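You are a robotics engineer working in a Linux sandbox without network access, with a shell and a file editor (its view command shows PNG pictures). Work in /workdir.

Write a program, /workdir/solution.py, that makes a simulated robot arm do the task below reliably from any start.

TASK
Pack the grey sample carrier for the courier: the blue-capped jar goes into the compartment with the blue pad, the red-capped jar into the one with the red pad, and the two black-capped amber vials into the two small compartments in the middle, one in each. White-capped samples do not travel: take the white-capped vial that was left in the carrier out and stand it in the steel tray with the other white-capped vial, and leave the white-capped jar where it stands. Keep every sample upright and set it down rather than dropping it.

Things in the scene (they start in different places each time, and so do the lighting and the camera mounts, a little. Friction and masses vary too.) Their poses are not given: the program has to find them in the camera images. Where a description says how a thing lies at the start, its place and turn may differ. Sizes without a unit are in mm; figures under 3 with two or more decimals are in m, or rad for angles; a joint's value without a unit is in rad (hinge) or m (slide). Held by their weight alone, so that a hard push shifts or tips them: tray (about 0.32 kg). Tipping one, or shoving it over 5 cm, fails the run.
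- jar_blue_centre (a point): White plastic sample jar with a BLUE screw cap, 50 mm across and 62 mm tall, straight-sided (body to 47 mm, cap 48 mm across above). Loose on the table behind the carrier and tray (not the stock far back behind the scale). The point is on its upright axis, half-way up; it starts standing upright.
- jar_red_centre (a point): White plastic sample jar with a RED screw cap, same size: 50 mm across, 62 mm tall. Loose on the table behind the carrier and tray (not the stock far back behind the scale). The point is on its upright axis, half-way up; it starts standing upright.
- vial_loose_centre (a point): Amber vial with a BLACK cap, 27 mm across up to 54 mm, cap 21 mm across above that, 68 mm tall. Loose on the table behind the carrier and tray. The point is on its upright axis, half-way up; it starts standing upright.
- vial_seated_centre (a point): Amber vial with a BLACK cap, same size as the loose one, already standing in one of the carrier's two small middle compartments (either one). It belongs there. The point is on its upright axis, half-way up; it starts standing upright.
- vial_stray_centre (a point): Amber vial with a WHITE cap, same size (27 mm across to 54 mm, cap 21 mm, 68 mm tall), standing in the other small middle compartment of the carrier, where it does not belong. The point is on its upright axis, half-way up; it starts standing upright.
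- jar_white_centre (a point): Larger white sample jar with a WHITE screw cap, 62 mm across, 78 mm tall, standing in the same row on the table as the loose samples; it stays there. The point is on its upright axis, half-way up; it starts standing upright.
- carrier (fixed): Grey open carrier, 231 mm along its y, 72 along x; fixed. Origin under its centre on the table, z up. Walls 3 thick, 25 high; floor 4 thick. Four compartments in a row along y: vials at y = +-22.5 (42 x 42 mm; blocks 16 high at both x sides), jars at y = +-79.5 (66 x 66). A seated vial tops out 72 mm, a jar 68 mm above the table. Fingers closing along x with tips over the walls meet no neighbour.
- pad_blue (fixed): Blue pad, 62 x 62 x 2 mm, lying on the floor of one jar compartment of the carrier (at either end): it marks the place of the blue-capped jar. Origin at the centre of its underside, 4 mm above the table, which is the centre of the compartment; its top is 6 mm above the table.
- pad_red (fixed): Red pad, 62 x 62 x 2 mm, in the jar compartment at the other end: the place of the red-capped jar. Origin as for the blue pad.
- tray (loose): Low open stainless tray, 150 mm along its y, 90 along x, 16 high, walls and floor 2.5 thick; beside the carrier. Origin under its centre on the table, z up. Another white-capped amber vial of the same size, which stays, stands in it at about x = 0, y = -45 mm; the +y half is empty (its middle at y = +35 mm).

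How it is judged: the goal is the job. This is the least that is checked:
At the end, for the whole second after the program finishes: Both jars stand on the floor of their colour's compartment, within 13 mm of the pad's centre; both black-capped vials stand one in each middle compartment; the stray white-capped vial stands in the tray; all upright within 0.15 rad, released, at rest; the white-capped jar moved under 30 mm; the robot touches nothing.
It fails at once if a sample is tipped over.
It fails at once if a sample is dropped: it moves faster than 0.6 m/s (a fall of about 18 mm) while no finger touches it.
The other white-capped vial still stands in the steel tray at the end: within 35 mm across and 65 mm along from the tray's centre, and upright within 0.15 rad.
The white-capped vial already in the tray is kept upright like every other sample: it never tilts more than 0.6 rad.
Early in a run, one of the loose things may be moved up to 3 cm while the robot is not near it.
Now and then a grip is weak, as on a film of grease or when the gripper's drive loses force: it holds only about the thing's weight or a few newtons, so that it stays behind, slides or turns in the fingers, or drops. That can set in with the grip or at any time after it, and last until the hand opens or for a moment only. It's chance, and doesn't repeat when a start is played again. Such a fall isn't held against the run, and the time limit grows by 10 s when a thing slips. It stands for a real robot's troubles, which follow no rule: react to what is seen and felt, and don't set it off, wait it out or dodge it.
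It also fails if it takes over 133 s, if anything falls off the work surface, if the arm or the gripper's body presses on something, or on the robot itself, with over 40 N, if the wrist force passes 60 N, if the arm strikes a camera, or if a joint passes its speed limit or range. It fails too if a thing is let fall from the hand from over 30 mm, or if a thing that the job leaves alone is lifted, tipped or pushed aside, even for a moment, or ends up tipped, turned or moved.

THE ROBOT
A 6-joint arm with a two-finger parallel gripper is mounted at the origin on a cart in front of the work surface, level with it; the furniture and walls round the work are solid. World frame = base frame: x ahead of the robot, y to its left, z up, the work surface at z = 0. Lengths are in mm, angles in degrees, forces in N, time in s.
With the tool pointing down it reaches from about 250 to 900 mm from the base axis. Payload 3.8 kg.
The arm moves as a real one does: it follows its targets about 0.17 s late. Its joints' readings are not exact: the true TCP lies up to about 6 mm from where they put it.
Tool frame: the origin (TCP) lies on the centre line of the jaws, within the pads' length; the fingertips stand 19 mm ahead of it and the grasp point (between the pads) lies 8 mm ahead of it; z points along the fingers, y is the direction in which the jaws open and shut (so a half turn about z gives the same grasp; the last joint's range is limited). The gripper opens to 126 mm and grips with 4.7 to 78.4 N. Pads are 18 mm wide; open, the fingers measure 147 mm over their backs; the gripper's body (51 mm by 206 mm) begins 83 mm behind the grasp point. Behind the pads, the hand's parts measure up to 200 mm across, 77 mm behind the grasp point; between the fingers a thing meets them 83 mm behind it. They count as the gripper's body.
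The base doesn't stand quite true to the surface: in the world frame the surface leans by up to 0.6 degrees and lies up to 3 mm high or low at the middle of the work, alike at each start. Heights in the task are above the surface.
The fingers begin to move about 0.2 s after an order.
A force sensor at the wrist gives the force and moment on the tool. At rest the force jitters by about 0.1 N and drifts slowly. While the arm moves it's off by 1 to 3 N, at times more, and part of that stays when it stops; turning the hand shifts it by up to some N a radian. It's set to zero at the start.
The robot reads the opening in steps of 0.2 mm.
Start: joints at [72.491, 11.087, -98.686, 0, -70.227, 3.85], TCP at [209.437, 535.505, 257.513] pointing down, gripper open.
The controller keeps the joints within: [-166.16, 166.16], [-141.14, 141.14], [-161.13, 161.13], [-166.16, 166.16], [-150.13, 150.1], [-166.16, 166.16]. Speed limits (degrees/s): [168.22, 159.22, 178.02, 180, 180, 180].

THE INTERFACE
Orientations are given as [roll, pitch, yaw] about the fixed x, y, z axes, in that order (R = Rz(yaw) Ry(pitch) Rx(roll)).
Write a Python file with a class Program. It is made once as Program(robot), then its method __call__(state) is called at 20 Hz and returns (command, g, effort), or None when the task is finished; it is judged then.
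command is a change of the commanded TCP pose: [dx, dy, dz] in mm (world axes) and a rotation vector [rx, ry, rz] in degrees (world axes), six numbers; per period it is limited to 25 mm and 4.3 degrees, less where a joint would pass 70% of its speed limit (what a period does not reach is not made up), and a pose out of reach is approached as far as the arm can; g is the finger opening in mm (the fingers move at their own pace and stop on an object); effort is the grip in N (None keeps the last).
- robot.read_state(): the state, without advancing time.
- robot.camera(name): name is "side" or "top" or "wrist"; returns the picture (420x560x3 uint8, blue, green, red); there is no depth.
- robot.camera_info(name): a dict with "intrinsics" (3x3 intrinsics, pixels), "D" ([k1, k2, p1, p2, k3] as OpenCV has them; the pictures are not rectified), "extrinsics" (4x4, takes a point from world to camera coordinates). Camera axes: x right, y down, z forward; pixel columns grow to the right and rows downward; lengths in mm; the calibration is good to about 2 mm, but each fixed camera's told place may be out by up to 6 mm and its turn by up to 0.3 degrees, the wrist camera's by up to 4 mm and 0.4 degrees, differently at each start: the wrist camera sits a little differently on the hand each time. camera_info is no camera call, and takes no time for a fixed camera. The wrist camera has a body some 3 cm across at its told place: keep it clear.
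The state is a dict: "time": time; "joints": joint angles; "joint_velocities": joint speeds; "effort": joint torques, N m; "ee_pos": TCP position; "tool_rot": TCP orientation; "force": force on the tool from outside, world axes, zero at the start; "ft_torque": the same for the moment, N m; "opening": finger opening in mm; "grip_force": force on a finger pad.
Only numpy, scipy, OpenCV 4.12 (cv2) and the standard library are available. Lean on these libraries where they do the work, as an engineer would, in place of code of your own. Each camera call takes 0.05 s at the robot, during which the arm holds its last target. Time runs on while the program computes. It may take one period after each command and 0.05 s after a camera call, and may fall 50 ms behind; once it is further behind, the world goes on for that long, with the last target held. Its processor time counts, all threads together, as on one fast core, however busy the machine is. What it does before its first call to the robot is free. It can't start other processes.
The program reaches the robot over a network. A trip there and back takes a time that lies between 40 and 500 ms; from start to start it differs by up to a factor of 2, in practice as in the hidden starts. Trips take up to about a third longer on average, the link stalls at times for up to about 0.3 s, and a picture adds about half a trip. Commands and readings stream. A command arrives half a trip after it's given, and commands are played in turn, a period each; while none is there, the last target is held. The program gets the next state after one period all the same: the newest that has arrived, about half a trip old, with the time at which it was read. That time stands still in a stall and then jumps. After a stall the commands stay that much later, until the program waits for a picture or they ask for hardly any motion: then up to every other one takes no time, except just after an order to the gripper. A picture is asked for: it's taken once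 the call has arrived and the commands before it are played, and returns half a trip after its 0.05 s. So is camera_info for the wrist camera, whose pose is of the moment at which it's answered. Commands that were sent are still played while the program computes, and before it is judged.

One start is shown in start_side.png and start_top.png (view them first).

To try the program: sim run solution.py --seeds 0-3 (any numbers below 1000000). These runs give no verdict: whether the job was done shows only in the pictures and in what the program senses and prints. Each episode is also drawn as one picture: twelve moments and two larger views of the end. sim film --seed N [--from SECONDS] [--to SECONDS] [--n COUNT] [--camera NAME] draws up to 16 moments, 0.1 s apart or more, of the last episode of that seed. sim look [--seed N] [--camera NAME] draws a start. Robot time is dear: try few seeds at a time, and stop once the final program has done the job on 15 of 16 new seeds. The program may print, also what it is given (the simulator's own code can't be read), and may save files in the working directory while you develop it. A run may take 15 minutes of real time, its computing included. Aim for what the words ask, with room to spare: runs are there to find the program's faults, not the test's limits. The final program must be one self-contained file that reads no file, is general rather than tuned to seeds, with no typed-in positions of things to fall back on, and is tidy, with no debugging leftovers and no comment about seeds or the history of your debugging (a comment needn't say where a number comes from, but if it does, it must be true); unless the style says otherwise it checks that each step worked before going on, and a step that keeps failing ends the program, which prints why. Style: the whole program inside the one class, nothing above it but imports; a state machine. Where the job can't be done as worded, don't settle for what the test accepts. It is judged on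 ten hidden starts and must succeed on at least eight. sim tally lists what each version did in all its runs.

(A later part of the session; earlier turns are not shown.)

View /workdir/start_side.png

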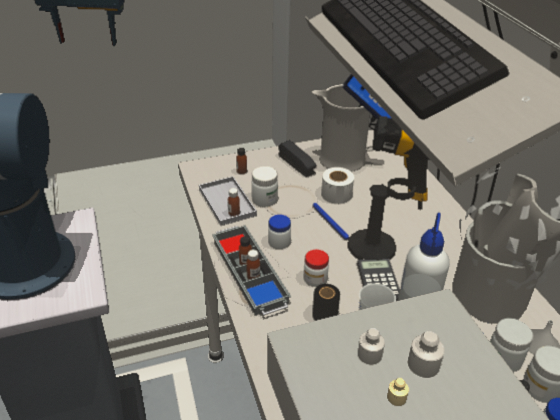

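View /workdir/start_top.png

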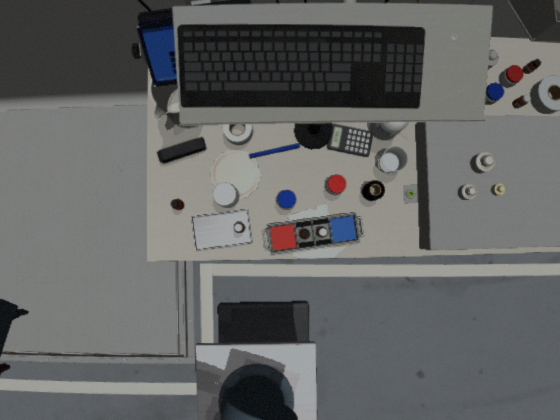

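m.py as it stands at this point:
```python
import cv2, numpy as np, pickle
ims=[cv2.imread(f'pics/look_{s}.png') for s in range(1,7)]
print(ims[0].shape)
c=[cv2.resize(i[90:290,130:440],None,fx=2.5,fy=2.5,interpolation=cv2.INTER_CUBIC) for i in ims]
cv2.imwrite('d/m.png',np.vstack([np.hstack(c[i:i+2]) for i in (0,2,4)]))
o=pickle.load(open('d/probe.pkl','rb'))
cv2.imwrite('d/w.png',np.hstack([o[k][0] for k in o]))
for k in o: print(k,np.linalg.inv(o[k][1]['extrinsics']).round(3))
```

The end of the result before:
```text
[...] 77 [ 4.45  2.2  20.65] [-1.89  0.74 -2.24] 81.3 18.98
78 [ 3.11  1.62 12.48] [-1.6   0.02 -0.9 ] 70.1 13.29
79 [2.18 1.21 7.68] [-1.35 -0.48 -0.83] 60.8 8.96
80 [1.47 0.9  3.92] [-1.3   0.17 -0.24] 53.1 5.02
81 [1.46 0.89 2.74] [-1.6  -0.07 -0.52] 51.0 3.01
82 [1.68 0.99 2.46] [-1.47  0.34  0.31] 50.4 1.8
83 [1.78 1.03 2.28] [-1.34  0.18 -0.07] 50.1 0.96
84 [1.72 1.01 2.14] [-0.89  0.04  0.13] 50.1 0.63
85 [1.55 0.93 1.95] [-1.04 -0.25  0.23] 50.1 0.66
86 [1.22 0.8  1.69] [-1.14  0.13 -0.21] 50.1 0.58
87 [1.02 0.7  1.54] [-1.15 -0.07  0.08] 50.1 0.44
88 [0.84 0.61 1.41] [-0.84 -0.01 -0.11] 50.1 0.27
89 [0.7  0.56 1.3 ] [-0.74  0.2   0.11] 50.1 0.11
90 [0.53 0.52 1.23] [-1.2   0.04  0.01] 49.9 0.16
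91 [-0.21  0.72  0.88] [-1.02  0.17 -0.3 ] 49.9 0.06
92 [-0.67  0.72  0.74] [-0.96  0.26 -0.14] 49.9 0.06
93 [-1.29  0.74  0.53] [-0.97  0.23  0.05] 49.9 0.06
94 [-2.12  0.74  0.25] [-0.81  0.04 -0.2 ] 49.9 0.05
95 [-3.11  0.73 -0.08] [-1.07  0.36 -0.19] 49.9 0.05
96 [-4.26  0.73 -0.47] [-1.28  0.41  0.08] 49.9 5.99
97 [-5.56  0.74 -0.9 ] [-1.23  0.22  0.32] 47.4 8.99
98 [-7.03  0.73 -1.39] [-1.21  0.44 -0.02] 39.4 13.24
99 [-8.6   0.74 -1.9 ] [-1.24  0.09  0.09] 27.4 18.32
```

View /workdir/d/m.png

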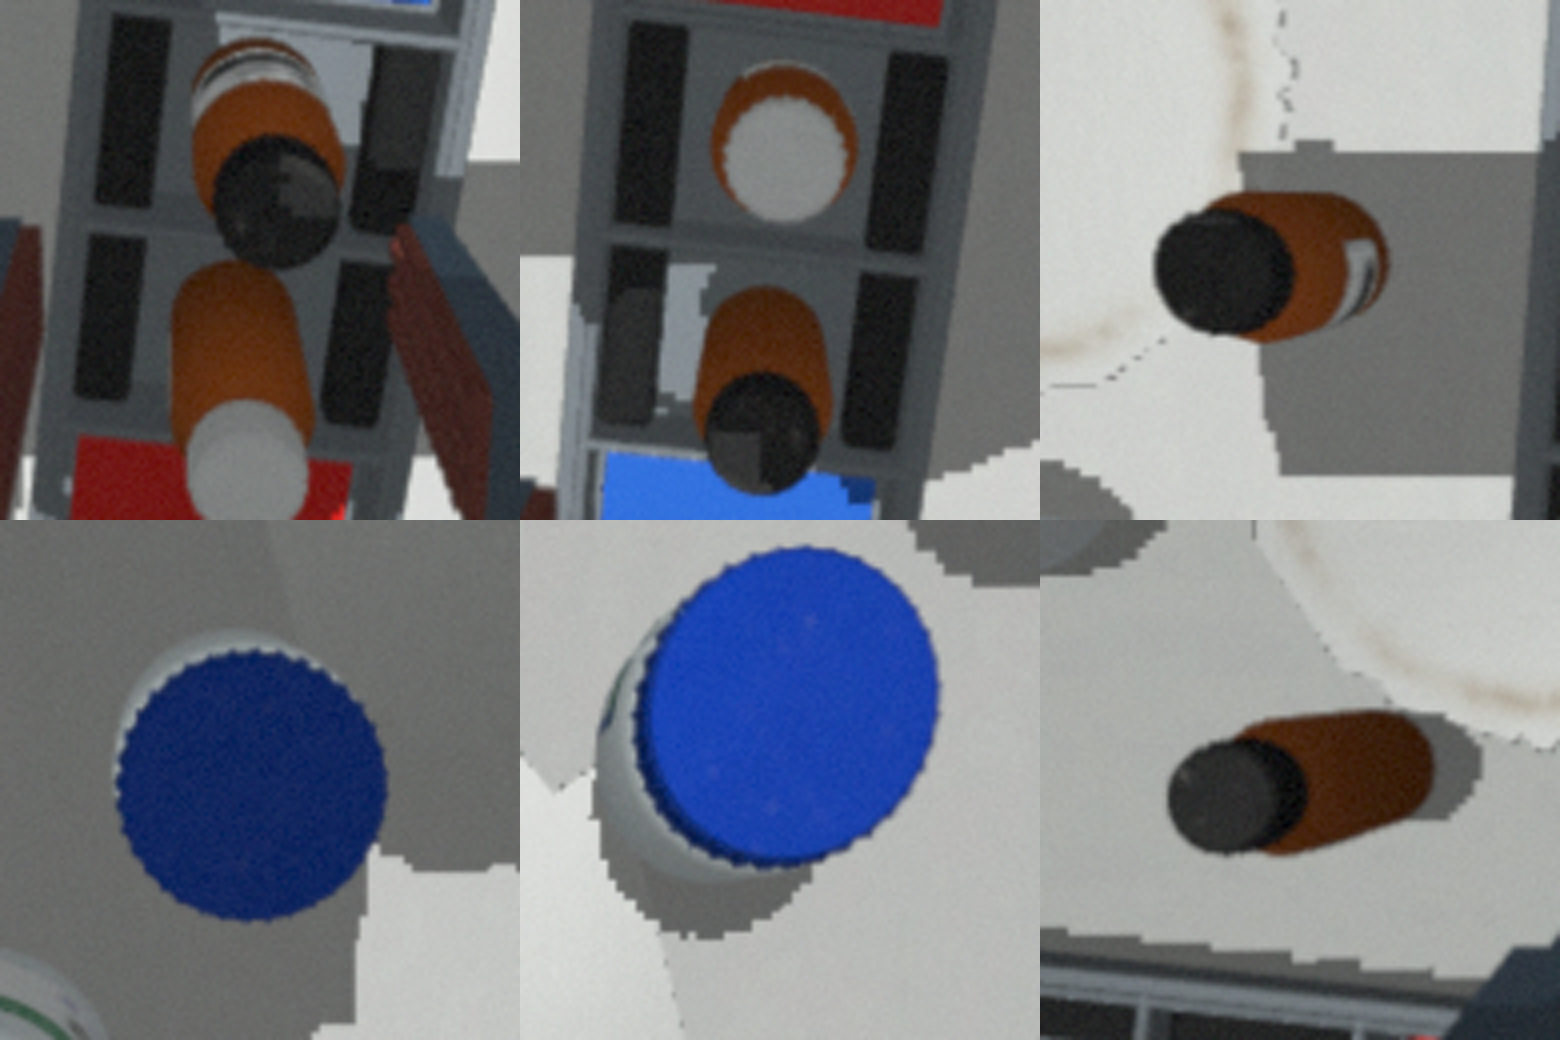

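```bash
cd /workdir; cat > solution.py <<'E'
"""Pack the sample carrier: both jars and the loose vial go in, the stray vial goes to the tray."""
from itertools import product
from types import SimpleNamespace

import cv2
import numpy as np
from scipy.ndimage import gaussian_filter1d
from scipy.sparse import coo_matrix
from scipy.sparse.csgraph import dijkstra
from scipy.spatial import cKDTree
from scipy.spatial.transform import Rotation


class Program:
    """State machine. Each state is a generator that yields one command a period and returns
    the name of the next state:

        CALIBRATE -> SURVEY -> LOOK -> GRASP -> LIFT -> CARRY -> ALIGN -> SET_DOWN -> RELEASE
        RELEASE -> SURVEY if the sample stands in its place, otherwise LOOK for another try
        LIFT, CARRY, ALIGN -> SLIPPED if the sample has moved in the hand
        SURVEY -> INSPECT -> DONE when nothing is left to move; a step that keeps failing -> FAILED

    A hand pose is [x, y, z, yaw, lean]: the grasp point, with z above the table, the turn about
    the vertical, and the lean about the jaw axis. Lengths are in mm, angles in degrees.
    """

    PERIOD = 0.05
    GRASP_AHEAD = 8.0                   # grasp point ahead of the TCP

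    # Samples: body radius and height, cap radius as it looks in a picture, whole height.
    JAR = SimpleNamespace(radius=25.0, body=47.0, cap=23.0, height=62.0)
    VIAL = SimpleNamespace(radius=13.5, body=54.0, cap=10.2, height=68.0)
    WHITE_JAR = SimpleNamespace(radius=31.0, body=60.0, cap=29.5, height=78.0)

    # Carrier and tray; half sizes are along their own x and y.
    CARRIER_HALF = np.array([36.0, 115.5])
    HANDLE = 16.0
    JAR_SLOT, VIAL_SLOT = 79.5, 22.5
    PAD_HALF, PAD_TOP, CARRIER_FLOOR = 31.0, 6.0, 4.0
    TRAY_HALF = np.array([45.0, 75.0])
    TRAY_RIM, TRAY_FLOOR = 16.0, 2.5
    TRAY_SPOT, TRAY_VIAL = (0.0, 35.0), (0.0, -45.0)

    # Work space: the part of the bench that is searched, and limits set by shelf and clutter.
    AREA_LOW, AREA_HIGH = np.array([370.0, -420.0]), np.array([680.0, 320.0])
    CARRY_X_MIN = 410.0
    WRIST_X_MAX, HAND_X_MAX, FREE_TURN_X = 625.0, 670.0, 558.0
    PARK_X = 300.0

    # Heights of the grasp point, and the grip.
    GRIP_Z = 43.0                       # above the sample's underside
    TIP_AHEAD = 11.0
    TRAVEL_Z, HIGH_CARRY_Z = 112.0, 138.0
    EFFORT = 14.0
    JAW_GAP = 9.0                       # room on each side of the sample with the hand open

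    # Speeds in mm/s and deg/s, force in N.
    FAST, CARRY_SPEED, NEAR, CREEP, TURN = 300.0, 130.0, 55.0, 6.0, 60.0
    TOUCH = 3.5

    MAX_TRIES = 4
    MIN_MATCH = 0.45

    def __init__(self, robot):
        self.robot = robot
        self.handlers = {
            "CALIBRATE": self.calibrate, "SURVEY": self.survey, "LOOK": self.look,
            "GRASP": self.grasp, "LIFT": self.lift, "CARRY": self.carry, "ALIGN": self.align,
            "SET_DOWN": self.set_down, "RELEASE": self.release, "SLIPPED": self.slipped,
            "INSPECT": self.inspect,
        }
        self.phase = "CALIBRATE"
        self.steps = self.calibrate()
        self.state = None
        self.pose = None                # commanded hand pose
        self.opening = 100.0
        self.table_z = 0.0
        self.top_shift = np.zeros(3)    # takes the top camera's positions to the arm's
        self.lens = {}
        self.hand_eye = None
        self.carrier = self.tray = None
        self.clutter = np.empty((0, 2))
        self.blue = self.new_sample("blue-capped jar", self.JAR, "blue")
        self.red = self.new_sample("red-capped jar", self.JAR, "red")
        self.stray = self.new_sample("stray vial", self.VIAL, "white")
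        self.loose = self.new_sample("loose vial", self.VIAL, "black")
        self.seated = self.new_sample("seated vial", self.VIAL, "black")
        self.jobs = [self.blue, self.red, self.stray, self.loose]
        self.sample = None              # the one being moved
        self.hold = None                # how it sits in the hand
        self.grasp_pose = None
        self.misses = 0

    def __call__(self, state):
        self.state = state
        while self.phase not in ("DONE", "FAILED"):
            try:
                return next(self.steps), self.opening, self.EFFORT
            except StopIteration as end:
                self.phase = end.value
                if self.phase in self.handlers:
                    self.steps = self.handlers[self.phase]()
        return None

    @staticmethod
    def new_sample(name, shape, colour):
        return SimpleNamespace(name=name, shape=shape, colour=colour, xy=None, goal=None,
                               placed=False, tries=0)

    def report(self, text):
        print(f"{self.state['time']:6.1f} s  {text}")

    def fail(self, reason):
        self.report(f"stopped in {self.phase}: {reason}")
        return "FAILED"

    def retry(self, phase, reason):
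        """Go to `phase` for another attempt, unless the same step keeps failing."""
        self.misses += 1
        if self.misses >= self.MAX_TRIES:
            return self.fail(reason)
        self.report(f"{reason}; trying again")
        return phase

    # ------------------------------------------------------------------ states

    def calibrate(self):
        """Find the carrier, and from two views of it the wrist camera's true place on the hand."""
        if self.hand_eye is None:
            self.lens = {name: self.robot.camera_info(name) for name in ("top", "wrist")}
            state = self.robot.read_state()
            self.hand_eye = np.linalg.inv(self.lens["wrist"]["extrinsics"] @ self.tool_frame(state))
            self.pose = self.measured_pose(state)
        else:
            yield from self.park()
        rough = self.find_carrier(self.top_view())
        if rough is None:
            return self.retry("CALIBRATE", "no carrier in the top picture")

        fits, turns = [], []
        for yaw in (0.0, 90.0):
            nadir = rough.xy + self.turn(yaw) @ (38.0, 0.0)
            yield from self.move(self.view_pose(nadir, yaw, 160.0), self.FAST)
            view = yield from self.wrist_view()
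            fits.append(self.fit_carrier(view, rough))
            turns.append(self.turn(yaw) @ np.diag([1.0, -1.0]))
        if None in fits:
            return self.retry("CALIBRATE", "the wrist camera did not find both pads")
        error = np.linalg.solve(turns[0] - turns[1], fits[0].xy - fits[1].xy)
        if np.linalg.norm(error) > 12.0:
            return self.retry("CALIBRATE", "the two views of the carrier disagree")

        self.carrier = fits[1]
        self.carrier.xy = self.carrier.xy - turns[1] @ error
        self.carrier.yaw = np.mean([fit.yaw for fit in fits])
        rise = np.mean([fit.rise for fit in fits])
        self.hand_eye[:2, 3] -= error
        self.table_z += rise
        self.pose[2] -= rise
        self.top_shift[:2] += self.carrier.xy - rough.xy

        view = yield from self.wrist_view()
        slots = [self.to_world(self.carrier, (0.0, side * self.VIAL_SLOT)) for side in (-1, 1)]
        vials = [self.find_sample(view, self.VIAL, slot, self.CARRIER_FLOOR, 9.0) for slot in slots]
        if sorted(vial.colour for vial in vials) != ["black", "white"]:
            return self.retry("CALIBRATE", "no white-capped and black-capped vial in the carrier")
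        white = int(vials[1].colour == "white")
        self.stray.xy, self.seated.xy = vials[white].xy, vials[1 - white].xy
        self.loose.goal, self.seated.goal = slots[white], slots[1 - white]
        for jar, side in ((self.blue, 1), (self.red, -1)):
            jar.goal = self.to_world(self.carrier, (0.0, side * rough.blue_side * self.JAR_SLOT))
        self.misses = 0
        return "SURVEY"

    def survey(self):
        """With the arm out of the way, map the bench afresh and choose the next sample."""
        todo = [sample for sample in self.jobs if not sample.placed]
        if not todo:
            return "INSPECT"
        yield from self.park()
        view = self.top_view()
        self.tray = self.find_tray(view)
        if self.tray is None:
            return self.retry("SURVEY", "no tray in the top picture")
        if not self.stray.placed:
            self.stray.goal = self.to_world(self.tray, self.TRAY_SPOT)
        for sample in todo:
            if sample.xy is None or not self.in_carrier(sample.xy):
                if sample.shape is self.JAR:
                    xy = self.find_loose_jar(view, sample.colour)
                else:
                    xy = self.find_loose_vial(view) if sample is self.loose else sample.xy
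                if xy is None:
                    return self.retry("SURVEY", f"the {sample.name} is not standing on the bench")
                sample.xy = xy
        self.clutter = self.find_clutter(view)
        self.sample = todo[0]
        return "LOOK"

    def look(self):
        """Locate the sample with the wrist camera straight above it, and plan the grasp."""
        sample = self.sample
        if sample.tries >= self.MAX_TRIES:
            return self.fail(f"the {sample.name} is not in its place after {sample.tries} tries")
        self.opening = 2 * (sample.shape.radius + self.JAW_GAP)
        for _ in range(3):
            self.grasp_pose = self.plan_grasp(sample)
            if self.grasp_pose is None:
                return self.fail(f"the hand has no room to reach the {sample.name}")
            pose = self.view_pose(sample.xy, self.grasp_pose[3], self.TRAVEL_Z)
            yield from self.move(pose, self.FAST)
            view = yield from self.wrist_view()
            found = self.find_again(view, sample, 45.0)
            if found is None:
                return self.retry("SURVEY", f"the wrist camera finds no upright {sample.name}")
            moved = np.linalg.norm(found - sample.xy)
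            sample.xy = found
            if moved < 15.0:
                if self.is_placed(sample):
                    return self.finish_sample()
                self.grasp_pose = self.plan_grasp(sample)
                return "LOOK" if self.grasp_pose is None else "GRASP"
        return self.retry("SURVEY", f"the pictures of the {sample.name} disagree")

    def grasp(self):
        """Lower the open hand round the sample and close it."""
        sample = self.sample
        sample.tries += 1
        yield from self.move(self.at_height(self.grasp_pose, self.TRAVEL_Z - 12.0), self.FAST / 2)
        yield from self.wait(0.25)
        before = self.state["force"]
        clear = yield from self.move(
            self.grasp_pose, self.NEAR, lambda: self.state["force"][2] - before[2] > 8.0)
        if not clear:
            self.report(f"the fingers met something on the way to the {sample.name}")
            yield from self.rise()
            return "LOOK"
        yield from self.wait(0.25)
        self.opening = 0.0
        width = 2 * sample.shape.radius
        yield from self.wait_for_fingers(lambda opening: opening < width + 3.0)
        if abs(self.state["opening"] - width) > 3.0:
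            self.report(f"the fingers closed to {self.state['opening']:.1f} mm on the {sample.name}")
            yield from self.open_hand()
            yield from self.rise()
            return "LOOK"
        self.pose = self.measured_pose(self.state)
        self.hold = SimpleNamespace(width=self.state["opening"], lean=self.pose[4], tilt=0.0,
                                    base=np.array([0.0, 0.0, -self.GRIP_Z]), spot=sample.goal)
        return "LIFT"

    def lift(self):
        """Raise the sample just over the carrier's walls and see that it came along."""
        yield from self.move(self.at_height(self.pose, self.carry_height()), self.NEAR,
                             self.hand_empty)
        slid = yield from self.check_hold()
        return "SLIPPED" if slid else "CARRY"

    def carry(self):
        """Take the sample over its place: low and round the other things if there is a way."""
        sample = self.sample
        end = np.array([*sample.goal, self.carry_height(), self.place_yaw(sample), self.pose[4]])
        path = self.plan_carry(sample, end)
        arrived = yield from self.follow(path, self.CARRY_SPEED, self.grip_changed)
        return "ALIGN" if arrived else "SLIPPED"

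    def align(self):
        """Check the hold over the place, and make up for any slide or turn in the fingers."""
        slid = yield from self.check_hold()
        if self.hand_empty():
            return "SLIPPED"
        if slid:
            self.report(f"the {self.sample.name} has moved in the fingers")
            yield from self.straighten()
        self.hold.spot = self.sample.goal
        return "SET_DOWN"

    def set_down(self):
        """Lower the sample onto the chosen spot until the wrist feels it stand."""
        hold = self.hold
        floor = self.floor_at(hold.spot)
        target = self.pose.copy()
        target[:3] = np.array([*hold.spot, floor]) - hold.base
        yield from self.move(self.at_height(target, self.pose[2]), self.NEAR)
        before = self.state["force"][2]

        def stopped(limit):
            return lambda: self.hand_empty() or self.state["force"][2] - before > limit

        # Slow at first: up here the fingers would shut above a sample that has just fallen out.
        free = True
        for z, speed, limit in ((self.pose[2] - 5.0, 1.5 * self.CREEP, 6.0),
                                (target[2] + 5.0, self.NEAR, 6.0),
                                (target[2] - 8.0, self.CREEP, self.TOUCH)):
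            if free and z < self.pose[2]:
                free = yield from self.move(self.at_height(target, z), speed, stopped(limit))
        if free:
            yield from self.wait(1.0, stopped(self.TOUCH))
        if self.hand_empty():
            return "SLIPPED"
        contact_z = self.measured_pose(self.state)[2]
        if contact_z > target[2] + 10.0:
            yield from self.move(self.at_height(target, contact_z + 10.0), self.NEAR)
            return self.retry("ALIGN" if hold.spot is self.sample.goal else "SLIPPED",
                              f"the {self.sample.name} touched something above the floor")
        yield from self.move(self.at_height(target, contact_z), self.NEAR)
        self.sample.xy = hold.spot
        return "RELEASE"

    def release(self):
        """Let go, withdraw upwards and see where the sample stands."""
        sample = self.sample
        yield from self.open_hand()
        yield from self.rise()
        view = yield from self.wrist_view()
        found = self.find_again(view, sample, 16.0)
        if found is not None:
            sample.xy = found
            if self.is_placed(sample):
                return self.finish_sample()
        return "LOOK"

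    def slipped(self):
        """The sample has moved in the hand or left it: set it down if it can be, and start over."""
        sample, hold = self.sample, self.hold
        sample.xy = self.measured_pose(self.state)[:2]
        yield from self.check_hold()
        if self.hand_empty():
            self.report(f"the {sample.name} slipped out of the hand")
            yield from self.open_hand()
            yield from self.rise()
            return "LOOK"
        self.report(f"the {sample.name} is slipping in the fingers")
        yield from self.straighten()
        below = self.pose[:2] + hold.base[:2]
        if self.can_stand(below, sample.shape.radius):
            hold.spot = below
            return "SET_DOWN"
        yield from self.move(self.at_height(self.pose, self.carry_height()), self.NEAR)
        return self.retry("CARRY", f"no room here to set the {sample.name} down")

    def inspect(self):
        """Last look into the carrier: all four samples must stand in their compartments."""
        self.opening = 100.0
        nadir = self.carrier.xy + (10.0, 0.0)
        yield from self.move(self.view_pose(nadir, self.carrier.yaw, 150.0), self.FAST)
        view = yield from self.wrist_view()
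        for sample in (self.blue, self.red, self.loose, self.seated):
            found = self.find_again(view, sample, 12.0)
            if found is not None:
                sample.xy = found
            if found is None or not self.is_placed(sample):
                return self.retry("INSPECT", f"the {sample.name} is not seen in its compartment")
        self.report("the carrier is packed")
        return "DONE"

    # ------------------------------------------------------------------ holding a sample

    def finish_sample(self):
        sample = self.sample
        sample.placed = True
        self.misses = 0
        off = np.linalg.norm(sample.xy - sample.goal)
        self.report(f"the {sample.name} stands in its place, {off:.1f} mm from the middle")
        return "SURVEY"

    def is_placed(self, sample):
        if sample is self.stray:
            inside = self.TRAY_HALF - sample.shape.radius
            return np.all(np.abs(self.to_local(self.tray, sample.xy)) < inside)
        return np.linalg.norm(sample.xy - sample.goal) < 12.0

    def hand_empty(self):
        return self.state["opening"] < 2 * self.sample.shape.cap - 4.0

    def grip_changed(self):
        return abs(self.state["opening"] - self.hold.width) > 1.2

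    def carry_height(self):
        """Grasp point height at which the fingertips pass just over a sample that has fallen out."""
        slide = max(-self.hold.base[2] - self.GRIP_Z, 0.0)
        return self.sample.shape.height + self.TIP_AHEAD + 6.0 + slide

    def check_hold(self):
        """Measure how the sample sits in the hand; returns whether it has slid or turned."""
        view = yield from self.wrist_view()
        if self.hand_empty():
            return True
        hold, shape = self.hold, self.sample.shape
        jaw_axis = np.append(self.turn(self.pose[3]) @ (0.0, 1.0), 0.0)
        across = np.append(self.turn(self.pose[3]) @ (1.0, 0.0), 0.0)
        grid = np.array(list(product(np.arange(-6.0, 40.0), (-1.0, 0.0, 1.0), range(-2, 3))))
        best = None
        for tilt in np.arange(-40.0, 41.0, 4.0):
            turn = Rotation.from_rotvec(jaw_axis * tilt, degrees=True).as_matrix()
            bases = (np.outer(-self.GRIP_Z - grid[:, 0], turn[:, 2]) + np.outer(grid[:, 1], across)
                     + np.outer(grid[:, 2], jaw_axis))
            scores = self.match_outline(view, shape, self.pose[:3] + bases, turn)
            scores -= 0.002 * abs(tilt) + 0.002 * np.abs(grid[:, 0])
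            k = np.argmax(scores)
            if best is None or scores[k] > best.score:
                best = SimpleNamespace(score=scores[k], tilt=tilt, slide=grid[k, 0], base=bases[k])
        moved = best.slide > 6.0 or abs(best.tilt) > 6.0 or self.grip_changed()
        if moved:
            hold.base, hold.tilt, hold.width = best.base, best.tilt, self.state["opening"]
        return moved

    def straighten(self):
        """Lean the hand so that a sample that has turned in the fingers hangs upright again."""
        hold = self.hold
        if abs(hold.tilt) <= 6.0:
            return
        pose = self.pose.copy()
        pose[4] = np.clip(pose[4] + hold.tilt, -30.0, 30.0)
        if self.hand_fits(pose):
            turn = self.orientation(pose) * self.orientation(self.pose).inv()
            hold.base, hold.tilt = turn.apply(hold.base), hold.tilt - (pose[4] - self.pose[4])
            yield from self.move(pose, self.NEAR)

    def open_hand(self):
        self.opening = 2 * (self.sample.shape.radius + self.JAW_GAP) - 2.0
        yield from self.wait_for_fingers(lambda opening: opening > self.opening - 4.0, steady=False)

    def wait_for_fingers(self, reached, steady=True):
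        """Wait until the opening passes the test and, if asked, has stopped changing."""
        recent = []
        for _ in range(int(3.0 / self.PERIOD)):
            yield np.zeros(6)
            if not recent or self.state["time"] > recent[-1][0]:
                recent = recent[-3:] + [(self.state["time"], self.state["opening"])]
            still = len(recent) == 4 and np.ptp([opening for _, opening in recent]) < 0.3
            if reached(self.state["opening"]) and (still or not steady):
                return

    # ------------------------------------------------------------------ motion

    @staticmethod
    def turn(yaw):
        c, s = np.cos(np.radians(yaw)), np.sin(np.radians(yaw))
        return np.array([[c, -s], [s, c]])

    @staticmethod
    def orientation(pose):
        return Rotation.from_euler("xyz", [180.0, -pose[4], pose[3]], degrees=True)

    @staticmethod
    def at_height(pose, z):
        return np.array([pose[0], pose[1], z, pose[3], pose[4]])

    def tool_frame(self, state):
        frame = np.eye(4)
        frame[:3, :3] = Rotation.from_euler("xyz", state["tool_rot"], degrees=True).as_matrix()
        frame[:3, 3] = state["ee_pos"] - np.array([0.0, 0.0, self.table_z])
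        return frame

    def measured_pose(self, state):
        point = self.tool_frame(state) @ (0.0, 0.0, self.GRASP_AHEAD, 1.0)
        return np.array([*point[:3], state["tool_rot"][2], -state["tool_rot"][1]])

    def view_pose(self, xy, yaw, z):
        """Hand pose that puts the wrist camera straight above xy."""
        offset = self.turn(yaw) @ (self.hand_eye[:2, 3] * (1.0, -1.0))
        return np.array([*(xy - offset), z, yaw, 0.0])

    def follow(self, path, speed, stop=None):
        """Run through the poses with smooth ends; returns False if `stop` cut the move short."""
        path = np.vstack([self.pose, path])
        legs = np.diff(path, axis=0)
        times = np.maximum(np.linalg.norm(legs[:, :3], axis=1) / speed,
                           np.linalg.norm(legs[:, 3:], axis=1) / self.TURN)
        clock = np.concatenate([[0.0], np.cumsum(times + 1e-9)])
        count = int(np.ceil(clock[-1] / self.PERIOD))
        ramp = int(np.clip(min(speed / 10.0, 2 * count), 1, 8))
        pace = np.convolve(np.ones(count), np.ones(ramp))
        for t in np.cumsum(pace) / pace.sum() * clock[-1]:
            if stop is not None and stop():
                return False
            pose = np.array([np.interp(t, clock, column) for column in path.T])
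            old, new = self.orientation(self.pose), self.orientation(pose)
            ahead = (0.0, 0.0, self.GRASP_AHEAD)
            shift = pose[:3] - new.apply(ahead) - self.pose[:3] + old.apply(ahead)
            self.pose = pose
            yield np.concatenate([shift, (new * old.inv()).as_rotvec(degrees=True)])
        return True

    def move(self, pose, speed, stop=None):
        return (yield from self.follow([pose], speed, stop))

    def wait(self, seconds, stop=None):
        for _ in range(round(seconds / self.PERIOD)):
            if stop is not None and stop():
                return
            yield np.zeros(6)

    def rise(self):
        if self.pose[2] < self.TRAVEL_Z:
            yield from self.move(self.at_height(self.pose, self.TRAVEL_Z), 1.5 * self.NEAR)

    def park(self):
        """Draw the arm back out of the top camera's view of the bench."""
        pose = np.array([self.PARK_X, self.pose[1], self.TRAVEL_Z + 15.0, self.pose[3], 0.0])
        yield from self.move(pose, self.FAST)
        yield from self.wait(0.15)

    # ------------------------------------------------------------------ planning

    def to_world(self, frame, point):
        return frame.xy + np.asarray(point) @ self.turn(frame.yaw).T

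    def to_local(self, frame, point):
        return (np.asarray(point) - frame.xy) @ self.turn(frame.yaw)

    def outside(self, frame, half, points):
        """How far the points lie outside a rectangle (negative inside)."""
        return np.max(np.abs(self.to_local(frame, points)) - half, axis=-1)

    def in_carrier(self, xy):
        return self.outside(self.carrier, self.CARRIER_HALF, xy) < 0.0

    def floor_at(self, xy):
        if self.in_carrier(xy):
            in_middle = abs(self.to_local(self.carrier, xy)[1]) < 2 * self.VIAL_SLOT
            return self.CARRIER_FLOOR if in_middle else self.PAD_TOP
        return self.TRAY_FLOOR if self.outside(self.tray, self.TRAY_HALF, xy) < 0.0 else 0.0

    def can_stand(self, xy, radius):
        """Whether a sample lowered at xy meets a flat floor and no wall."""
        if self.in_carrier(xy):
            slots = [sample.goal for sample in (self.blue, self.red, self.loose)]
            return min(np.linalg.norm(xy - slot) for slot in slots) < 7.0
        return (self.outside(self.carrier, self.CARRIER_HALF + (0.0, self.HANDLE), xy) > radius + 3.0
                and abs(self.outside(self.tray, self.TRAY_HALF, xy)) > radius + 5.0)

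    def place_yaw(self, sample):
        return 90.0 + (self.tray if sample is self.stray else self.carrier).yaw

    def hand_fits(self, pose):
        """Whether the wrist stays before the shelf, and the hand before the tall things behind."""
        rotation = self.orientation(pose)
        body = [(x, y, -77.0) for x in (-26.0, 26.0) for y in (-103.0, 103.0)]
        camera = self.hand_eye[:3, 3] + (15.0, 0.0, -self.GRASP_AHEAD)
        hand = pose[:3] + rotation.apply(body + [camera])
        wrist = pose[:3] + rotation.apply((0.0, 0.0, -338.0))
        # The wrist's housing is 48 mm in radius and juts out 120 mm to the arm's left.
        swing = max(0.0, -wrist[1] / np.hypot(wrist[0], wrist[1]))
        return (hand[:, 0].max() < self.HAND_X_MAX
                and wrist[0] + 48.0 + 120.0 * swing < self.WRIST_X_MAX)

    @staticmethod
    def disc(xy, radius):
        angles = np.radians(np.arange(0.0, 360.0, 8.0))
        ring = np.column_stack([np.cos(angles), np.sin(angles)])
        return np.vstack([xy + ring * r for r in np.arange(radius, 0.0, -5.0)])

    def obstacles(self, moving):
        """Search tree over the footprints of everything tall but the moving sample."""
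        others = [self.disc(sample.xy, sample.shape.radius)
                  for sample in self.jobs + [self.seated] if sample is not moving]
        return cKDTree(np.vstack(others + [self.clutter]))

    def finger_points(self, pose, reach):
        """Points on the two fingers seen from above, their pads `reach` from the centre line."""
        lean_back = 35.0 * np.tan(np.radians(pose[4]))
        points = list(product((-9.0 - lean_back, -9.0, 0.0, 9.0),
                              (-reach - 14.0, -reach, reach, reach + 14.0)))
        return pose[:2] + np.array(points) @ self.turn(pose[3]).T

    def plan_grasp(self, sample):
        """The grasp with the most room for the fingers and the least turning and leaning."""
        tree = self.obstacles(sample)
        z = self.floor_at(sample.xy) + self.GRIP_Z
        if self.in_carrier(sample.xy):
            return np.array([*sample.xy, z, 90.0 + self.carrier.yaw, 0.0])
        best, lowest = None, np.inf
        for yaw in self.place_yaw(sample) - np.arange(0.0, 170.0, 10.0):
            poses = (np.array([*sample.xy, z, yaw, lean]) for lean in np.arange(0.0, 25.0, 3.0))
            pose = next(filter(self.hand_fits, poses), None)
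            if pose is None or not self.hand_fits(self.view_pose(sample.xy, yaw, self.TRAVEL_Z)):
                continue
            fingers = self.finger_points(pose, sample.shape.radius + self.JAW_GAP)
            room = tree.query(fingers)[0].min()
            to_carrier = self.outside(self.carrier, self.CARRIER_HALF + (0.0, self.HANDLE), fingers)
            cost = (0.03 * (self.place_yaw(sample) - yaw) + 0.3 * pose[4] - min(room, 22.0)
                    - 0.4 * np.clip(to_carrier.min(), 0.0, 8.0))
            if room > 2.0 and cost < lowest:
                best, lowest = pose, cost
        return best

    def plan_carry(self, sample, end):
        """Poses from here to `end`: round the obstacles, or over them if the way is too narrow."""
        tree, radius = self.obstacles(sample), sample.shape.radius
        track = self.cheapest_track(tree, radius, self.pose[:2], end[:2])
        path = self.poses_along(track, end)
        room = np.array([min(tree.query(pose[:2])[0] - radius,
                             tree.query(self.finger_points(pose, radius))[0].min())
                         for pose in path])
        if room.min() > min(10.0, room[0] - 1.0, room[-1] - 1.0):
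            return path
        path = self.poses_along(np.linspace(self.pose[:2], end[:2], 40), end)
        path[:, 2] += self.HIGH_CARRY_Z - sample.shape.height - self.TIP_AHEAD - 6.0
        return np.vstack([path, end])

    def cheapest_track(self, tree, radius, start, goal):
        """Shortest way over a grid that is costlier near obstacles and above walls."""
        xs = np.arange(min(self.CARRY_X_MIN, goal[0]), max(start[0], self.FREE_TURN_X) + 6.0, 6.0)
        ys = np.arange(self.AREA_LOW[1] + 50.0, self.AREA_HIGH[1] - 50.0, 6.0)
        cells = np.array(list(product(xs, ys)))
        room = tree.query(cells)[0] - radius
        cost = 1.0 + (np.clip(50.0 - room, 0.0, None) / 16.0) ** 3 + 1000.0 * (room < 4.0)
        cost += 1.0 * (self.outside(self.carrier, self.CARRIER_HALF, cells) < radius)
        cost += 0.5 * (np.abs(self.outside(self.tray, self.TRAY_HALF, cells)) < radius)
        grid = cKDTree(cells)
        a, b = grid.query_pairs(14.0, output_type="ndarray").T
        weights = np.linalg.norm(cells[a] - cells[b], axis=1) * (cost[a] + cost[b])
        first, last = grid.query([start, goal])[1]
        graph = coo_matrix((weights, (a, b)), shape=(len(cells), len(cells)))
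        onward = dijkstra(graph, directed=False, indices=last, return_predecessors=True)[1]
        nodes = [first]
        while nodes[-1] != last:
            nodes.append(onward[nodes[-1]])
        track = np.vstack([start, cells[nodes[1:-1]], goal])
        return np.vstack([start, gaussian_filter1d(track, 1.2, axis=0, mode="nearest"), goal])

    def poses_along(self, track, end):
        """Poses on a track; the hand turns once it is clear of the back and before it arrives."""
        run = np.concatenate([[0.0], np.cumsum(np.linalg.norm(np.diff(track, axis=0), axis=1))])
        begin = run[track[:, 0] > self.FREE_TURN_X].max(initial=0.0)
        finish = min(max(run[-1] - 45.0, begin + 20.0), run[-1])
        yaws = np.interp(run, [begin, finish + 1e-6], [self.pose[3], end[3]])
        path = np.tile(end, (len(track), 1))
        path[:, :2], path[:-1, 3] = track, yaws[:-1]
        return path

    # ------------------------------------------------------------------ pictures

    def make_view(self, name, picture, camera_to_world):
        lens = self.lens[name]
        image = cv2.undistort(picture, lens["intrinsics"], lens["D"]).astype(np.float32)
        return SimpleNamespace(image=image, eye=camera_to_world[:3, 3],
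                               matrix=lens["intrinsics"] @ np.linalg.inv(camera_to_world)[:3])

    def top_view(self):
        frame = np.linalg.inv(self.lens["top"]["extrinsics"])
        frame[:3, 3] += self.top_shift
        return self.make_view("top", self.robot.camera("top"), frame)

    def wrist_view(self):
        """Let the arm come to rest and take a wrist picture."""
        yield from self.wait(0.45)
        picture = self.robot.camera("wrist")
        self.state = self.robot.read_state()
        measured = self.measured_pose(self.state)
        if np.abs(self.state["joint_velocities"]).max() < 1.5:
            self.pose = measured
        return self.make_view("wrist", picture, self.tool_frame(self.state) @ self.hand_eye)

    @staticmethod
    def colours_at(view, points):
        """Picture colours at world points given as an array of shape (rows, columns, 3)."""
        pixels = cv2.perspectiveTransform(points.astype(np.float32), view.matrix)
        return cv2.remap(view.image, pixels, None, cv2.INTER_LINEAR, borderMode=cv2.BORDER_REPLICATE)

    def plan_picture(self, view, z, low=AREA_LOW, high=AREA_HIGH, step=1.0):
        """The picture laid onto the level plane at height z, and each pixel's world xy."""
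        x, y = np.meshgrid(*(np.arange(a, b, step) for a, b in zip(low, high)), indexing="ij")
        return self.colours_at(view, np.dstack([x, y, np.full_like(x, z)])), np.dstack([x, y])

    @staticmethod
    def is_coloured(image, colour):
        b, g, r = np.moveaxis(image, -1, 0)
        if colour == "blue":
            return (b - r > 0.22 * (b + r) + 12.0) & (b > 1.2 * g)
        if colour == "red":
            return (r - g > 0.25 * (r + g) + 12.0) & (g - b < 0.16 * (r - b))
        return (r - b > 0.3 * (r + b) + 6.0) & (g - b > 0.16 * (r - b))     # amber

    @staticmethod
    def opened(mask, size):
        kernel = cv2.getStructuringElement(cv2.MORPH_ELLIPSE, (size, size))
        return cv2.morphologyEx(mask.astype(np.uint8), cv2.MORPH_OPEN, kernel)

    def blobs(self, view, z, colour):
        """Broad patches of a colour on the plane z, each as the world xy of its square mm."""
        image, xy = self.plan_picture(view, z)
        count, labels = cv2.connectedComponents(self.opened(self.is_coloured(image, colour), 21))
        return [xy[labels == label] for label in range(1, count)]

    def match_edges(self, view, origins, points, normals, step):
        """For each origin, how strongly the picture changes across the outline put there."""
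        spots = origins[:, None] + points
        inner = self.colours_at(view, spots - step * normals)
        outer = self.colours_at(view, spots + step * normals)
        contrast = np.abs(inner - outer).sum(axis=2) / (inner + outer + 20.0).sum(axis=2)
        return np.sqrt(contrast / 0.3).clip(max=1.3).mean(axis=1)

    def match_outline(self, view, shape, bases, turn=np.eye(3), step=0.8):
        """Edge match of the outlines of a sample's cap and body, for each place of its base."""
        angles = np.radians(np.arange(0.0, 360.0, 10.0))
        ring = np.column_stack([np.cos(angles), np.sin(angles), np.zeros_like(angles)])
        eye = (view.eye - bases.mean(axis=0)) @ turn
        points, normals = [], []
        for radius, low, high in ((shape.cap, shape.body + 2.0, shape.height),
                                  (shape.radius - 0.4, 1.0, shape.body - 5.0)):
            facing = ring @ eye > radius
            points.append(ring * radius + np.outer(np.where(facing, low, high), (0.0, 0.0, 1.0)))
            normals.append(ring)
        for side in ring[facing != np.roll(facing, 1)]:
            points.append(side * radius + np.outer(np.linspace(low, high, 6), (0.0, 0.0, 1.0)))
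            normals.append(np.tile(side, (6, 1)))
        return self.match_edges(view, bases, np.vstack(points) @ turn.T,
                                np.vstack(normals) @ turn.T, step)

    def cap_colours(self, view, shape, bases):
        """Name of the colour seen where the cap's top would be, for each place of the base."""
        spots = self.disc(np.zeros(2), 0.6 * shape.cap)[::5]
        tops = bases[:, None] + np.column_stack([spots, np.full(len(spots), shape.height)])
        colours = self.colours_at(view, tops)
        names = np.where(colours.mean(axis=(1, 2)) > 75.0, "white", "black")
        for name in ("amber", "red", "blue"):
            names[self.is_coloured(colours, name).mean(axis=1) > 0.5] = name
        return names

    def find_sample(self, view, shape, near, floor, reach, colour=None):
        """Best fit of an upright sample within `reach` of a place, coarse to fine."""
        for span, pitch in ((reach, 1.0), (2.0, 0.25)):
            steps = np.arange(-span, span + pitch / 2, pitch)
            x, y = np.meshgrid(near[0] + steps, near[1] + steps)
            bases = np.column_stack([x.ravel(), y.ravel(), np.full(x.size, floor)])
            scores = self.match_outline(view, shape, bases)
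            names = self.cap_colours(view, shape, bases)
            if colour is not None:
                scores[names != colour] = 0.0
            k = np.argmax(scores)
            near = bases[k, :2]
        return SimpleNamespace(xy=near, score=scores[k], colour=str(names[k]))

    def find_again(self, view, sample, reach):
        """Where a sample stands near its last known place, or None."""
        if self.in_carrier(sample.xy) and sample.shape is self.VIAL:
            reach = min(reach, 20.0)
        fit = self.find_sample(view, sample.shape, sample.xy, self.floor_at(sample.xy), reach,
                               sample.colour)
        return fit.xy if fit.score > self.MIN_MATCH else None

    def find_carrier(self, view):
        """Rough pose of the carrier from its blue and red pads."""
        pads = [[blob.mean(axis=0) for blob in self.blobs(view, self.PAD_TOP, colour)
                 if 2400 < len(blob) < 4600] for colour in ("blue", "red")]
        for blue, red in product(*pads):
            if abs(np.linalg.norm(blue - red) - 2 * self.JAR_SLOT) < 12.0:
                side = np.sign(blue[1] - red[1])
                along = side * (blue - red)
                return SimpleNamespace(xy=(blue + red) / 2, blue_side=side,
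                                       yaw=np.degrees(np.arctan2(-along[0], along[1])))
        return None

    def fit_carrier(self, view, rough):
        """Exact pose of the carrier, and the table's rise, from the pads' outer parts."""
        image, xy = self.plan_picture(view, self.PAD_TOP, rough.xy - (70.0, 135.0),
                                      rough.xy + (70.0, 135.0), 0.5)
        local = self.to_local(rough, xy)
        ends = []
        for side in (-1, 1):
            colour = "blue" if side == rough.blue_side else "red"
            mask = self.opened(self.is_coloured(image, colour), 15) > 0
            points = local[mask & (np.abs(local - (0.0, side * self.JAR_SLOT)).max(axis=2) < 48.0)]
            if len(points) < 9000:
                return None
            edge = np.percentile(side * points[:, 1], 97.0)
            strip = points[np.abs(side * points[:, 1] - edge + 20.0) < 15.0]
            middle = np.percentile(strip[:, 0], [10.0, 90.0]).mean()
            core = side * points[np.abs(points[:, 0] - middle) < 20.0, 1]
            # The outermost 800 pixels of this 40 mm wide band are its last 5 mm.
            ends.append((middle, side * (np.sort(core)[-800:].mean() + 2.5)))
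        ends = self.to_world(rough, ends)
        along = ends[1] - ends[0]
        scale = 2 * (self.JAR_SLOT + self.PAD_HALF) / np.linalg.norm(along)
        if abs(scale - 1.0) > 0.06:
            return None
        slant = np.degrees(np.arctan2(-along[0], along[1])) - rough.yaw
        return SimpleNamespace(xy=view.eye[:2] + (ends.mean(axis=0) - view.eye[:2]) * scale,
                               yaw=rough.yaw + slant * 110.5 / 89.0,
                               rise=(view.eye[2] - self.PAD_TOP) * (1.0 - scale))

    def find_tray(self, view):
        """Pose of the tray from the thin dark line of its rim in the top picture."""
        image, xy = self.plan_picture(view, self.TRAY_RIM / 2, step=2.0)
        grey = np.log(image.mean(axis=2) + 10.0)
        lines = cv2.morphologyEx(grey, cv2.MORPH_BLACKHAT, np.ones((5, 5))).clip(max=0.25)
        lines = cv2.GaussianBlur(lines, (0, 0), 0.7)
        apart = self.outside(self.carrier, self.CARRIER_HALF + (45.0, 75.0), xy) > 0.0
        cells = np.dstack(np.meshgrid(*[np.arange(-90.0, 91.0, 2.0)] * 2, indexing="ij"))
        best = SimpleNamespace(score=0.0)
        for yaw in np.arange(-20.0, 21.0, 2.0):
            rim = self.outside(SimpleNamespace(xy=np.zeros(2), yaw=yaw), self.TRAY_HALF - 1.0, cells)
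            line, floor = np.abs(rim) < 1.5, np.abs(rim + 10.0) < 3.0
            kernel = (line / line.sum() - floor / floor.sum()).astype(np.float32)
            scores = cv2.filter2D(lines, -1, kernel, borderType=cv2.BORDER_CONSTANT) * apart
            k = np.unravel_index(np.argmax(scores), scores.shape)
            if scores[k] > best.score:
                best = SimpleNamespace(score=scores[k], xy=xy[k], yaw=yaw)
        return best if best.score > 0.05 else None

    def find_loose_jar(self, view, colour):
        for blob in self.blobs(view, self.JAR.height - 3.0, colour):
            centre = blob.mean(axis=0)
            if (1200 < len(blob) < 2500 and np.linalg.norm(blob - centre, axis=1).max() < 34.0
                    and not self.in_carrier(centre)):
                return centre
        return None

    def find_loose_vial(self, view):
        """The small dark, brownish spot that stands by itself on the open bench."""
        image, xy = self.plan_picture(view, self.VIAL.body - 5.0, step=2.0)
        bench = np.median(image, axis=(0, 1))
        image = image / bench
        spot = cv2.GaussianBlur(image, (0, 0), 3.0)
        bright = spot.max(axis=2)
        candidates = ((bright == cv2.erode(bright, np.ones((9, 9)))) & (bright < 0.6)
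                      & (self.outside(self.carrier, self.CARRIER_HALF, xy) > 12.0)
                      & (self.outside(self.tray, self.TRAY_HALF, xy) > 8.0))
        best, highest = None, 0.3
        for centre, colour in zip(xy[candidates], spot[candidates]):
            distance = np.linalg.norm(xy - centre, axis=2)
            around = np.percentile(image[np.abs(distance - 24.0) < 3.0].max(axis=1), 25.0)
            score = around - colour[0] + 2.0 * (colour[2] - colour[0])
            if score > highest:
                near = (distance < 22.0) & (image[..., 0] < colour[0] + 0.15)
                best, highest = xy[near].mean(axis=0), score
        return best

    def find_clutter(self, view):
        """Footprints of the tall things that stay: dark clutter, the white jar, the tray's vial."""
        image, xy = self.plan_picture(view, 45.0, step=2.0)
        grey = image.max(axis=2) / np.median(image.max(axis=2))
        bench = ((self.outside(self.carrier, self.CARRIER_HALF + (0.0, self.HANDLE), xy) > 14.0)
                 & (xy[..., 0] > self.carrier.xy[0]))
        for sample in self.jobs:
            bench &= np.linalg.norm(xy - sample.xy, axis=2) > sample.shape.radius + 12.0
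        dark = self.opened(grey < 0.4, 4) > 0

        light = cv2.erode(grey, cv2.getStructuringElement(cv2.MORPH_ELLIPSE, (15, 15))) > 0.6
        places = xy[bench & light & (np.abs(xy[..., 1]) < 300.0) & (xy[..., 0] < 650.0)]
        bases = np.column_stack([places, np.zeros(len(places))])
        scores = np.concatenate([self.match_outline(view, self.WHITE_JAR, part, step=2.5)
                                 for part in np.array_split(bases[np.argsort(bases[:, 1])], 12)])
        white_jar = places[np.argsort(bases[:, 1])][np.argmax(scores)]

        guess = self.to_world(self.tray, self.TRAY_VIAL)
        brown = cv2.GaussianBlur((image[..., 2] - image[..., 0]) / image.sum(axis=2), (0, 0), 4.0)
        brown[np.linalg.norm(xy - guess, axis=2) > 20.0] = -1.0
        tray_vial = xy[np.unravel_index(np.argmax(brown), brown.shape)]
        return np.vstack([xy[dark & bench], self.disc(white_jar, self.WHITE_JAR.radius + 1.0),
                          self.disc(tray_vial, self.VIAL.radius + 8.0)])
E
cat > t1.py <<'E'
import cv2,numpy as np,pickle,time,sys
from solution import Program as P
o=pickle.load(open('d/probe.pkl','rb')); out=[]
for s in range(int(sys.argv[1]),int(sys.argv[2])):
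    p=P(None); p.lens={'top':o['top'][1]}
    v=p.make_view('top',cv2.imread(f'pics/look_{s}.png'),np.linalg.inv(o['top'][1]['extrinsics']))
    t=time.process_time()
    p.carrier=p.find_carrier(v); p.tray=p.find_tray(v)
    p.blue.xy=p.find_loose_jar(v,'blue');p.red.xy=p.find_loose_jar(v,'red');p.loose.xy=p.find_loose_vial(v);p.stray.xy=p.carrier.xy
    c=p.find_clutter(v)
    print(s,round(time.process_time()-t,2),p.carrier.xy.round(),round(p.carrier.yaw),round(p.tray.score,3),p.blue.xy.round(),p.red.xy.round(),p.loose.xy.round())
    im=p.plan_picture(v,45.)[0].astype('u1').copy()
    px=lambda q:tuple((q-p.AREA_LOW)[::-1].round().astype(int))
    for q in c: cv2.circle(im,px(q),0,(0,255,255))
    for m in p.jobs: cv2.circle(im,px(m.xy),int(m.shape.radius),(0,255,0))
    cv2.polylines(im,[np.array([px(q) for q in p.to_world(p.tray,np.array([[1,1],[1,-1],[-1,-1],[-1,1]])*p.TRAY_HALF)])],True,(255,0,255))
    out.append(cv2.resize(im[::-1,::-1],None,fx=.8,fy=.8))
cv2.imwrite('d/m.png',np.vstack([np.hstack(out[i:i+3]) for i in range(0,len(out),3)]))
E
python3 t1.py 1 19
```

View /workdir/d/m.png

```text
1 0.72 [ 483. -164.] 7 0.144 [600.  99.] [530. 245.] [615.  15.]
2 0.79 [455. 112.] -4 0.095 [ 559. -178.] [596. -57.] [564. 101.]
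3 0.94 [ 455. -264.] 2 0.133 [571.  66.] [ 599. -112.] [535. 243.]
4 0.84 [432. 119.] -4 0.141 [511. -21.] [524.  90.] [530. 170.]
5 0.66 [ 465. -175.] -2 0.128 [536.  74.] [ 572. -127.] [599. -14.]
6 0.66 [494.  75.] -3 0.117 [604.  52.] [ 550. -136.] [569. 258.]
7 0.82 [ 456. -194.] -3 0.147 [618. 110.] [581. -16.] [592. 179.]
8 0.67 [468. 164.] 6 0.145 [606. -60.] [499. -92.] [579. 252.]
9 0.58 [ 479. -179.] 3 0.158 [598.   8.] [572. 140.] [582. 237.]
10 1.01 [450.  57.] -3 0.132 [539.  95.] [ 579. -168.] [594. 230.]
11 1.02 [424. 112.] -7 0.142 [ 557. -112.] [531.  -4.] [505.  71.]
12 0.72 [ 455. -230.] -6 0.092 [ 579. -175.] [537. -37.] [557. 232.]
13 0.64 [ 464. -240.] -2 0.106 [532. -58.] [ 566. -178.] [603.  85.]
14 0.88 [ 439. -262.] 7 0.155 [544. 101.] [545. -71.] [571. 221.]
15 0.69 [446.  81.] -6 0.127 [585. 136.] [531. 249.] [595. -89.]
16 0.69 [ 463. -252.] -2 0.14 [ 598. -174.] [562. -95.] [612.  85.]
17 0.66 [448.  11.] -1 0.138 [537. -77.] [528. 175.] [ 602. -153.]
18 0.58 [ 474. -249.] -5 0.119 [558. 162.] [517. -66.] [ 558. -158.]
```

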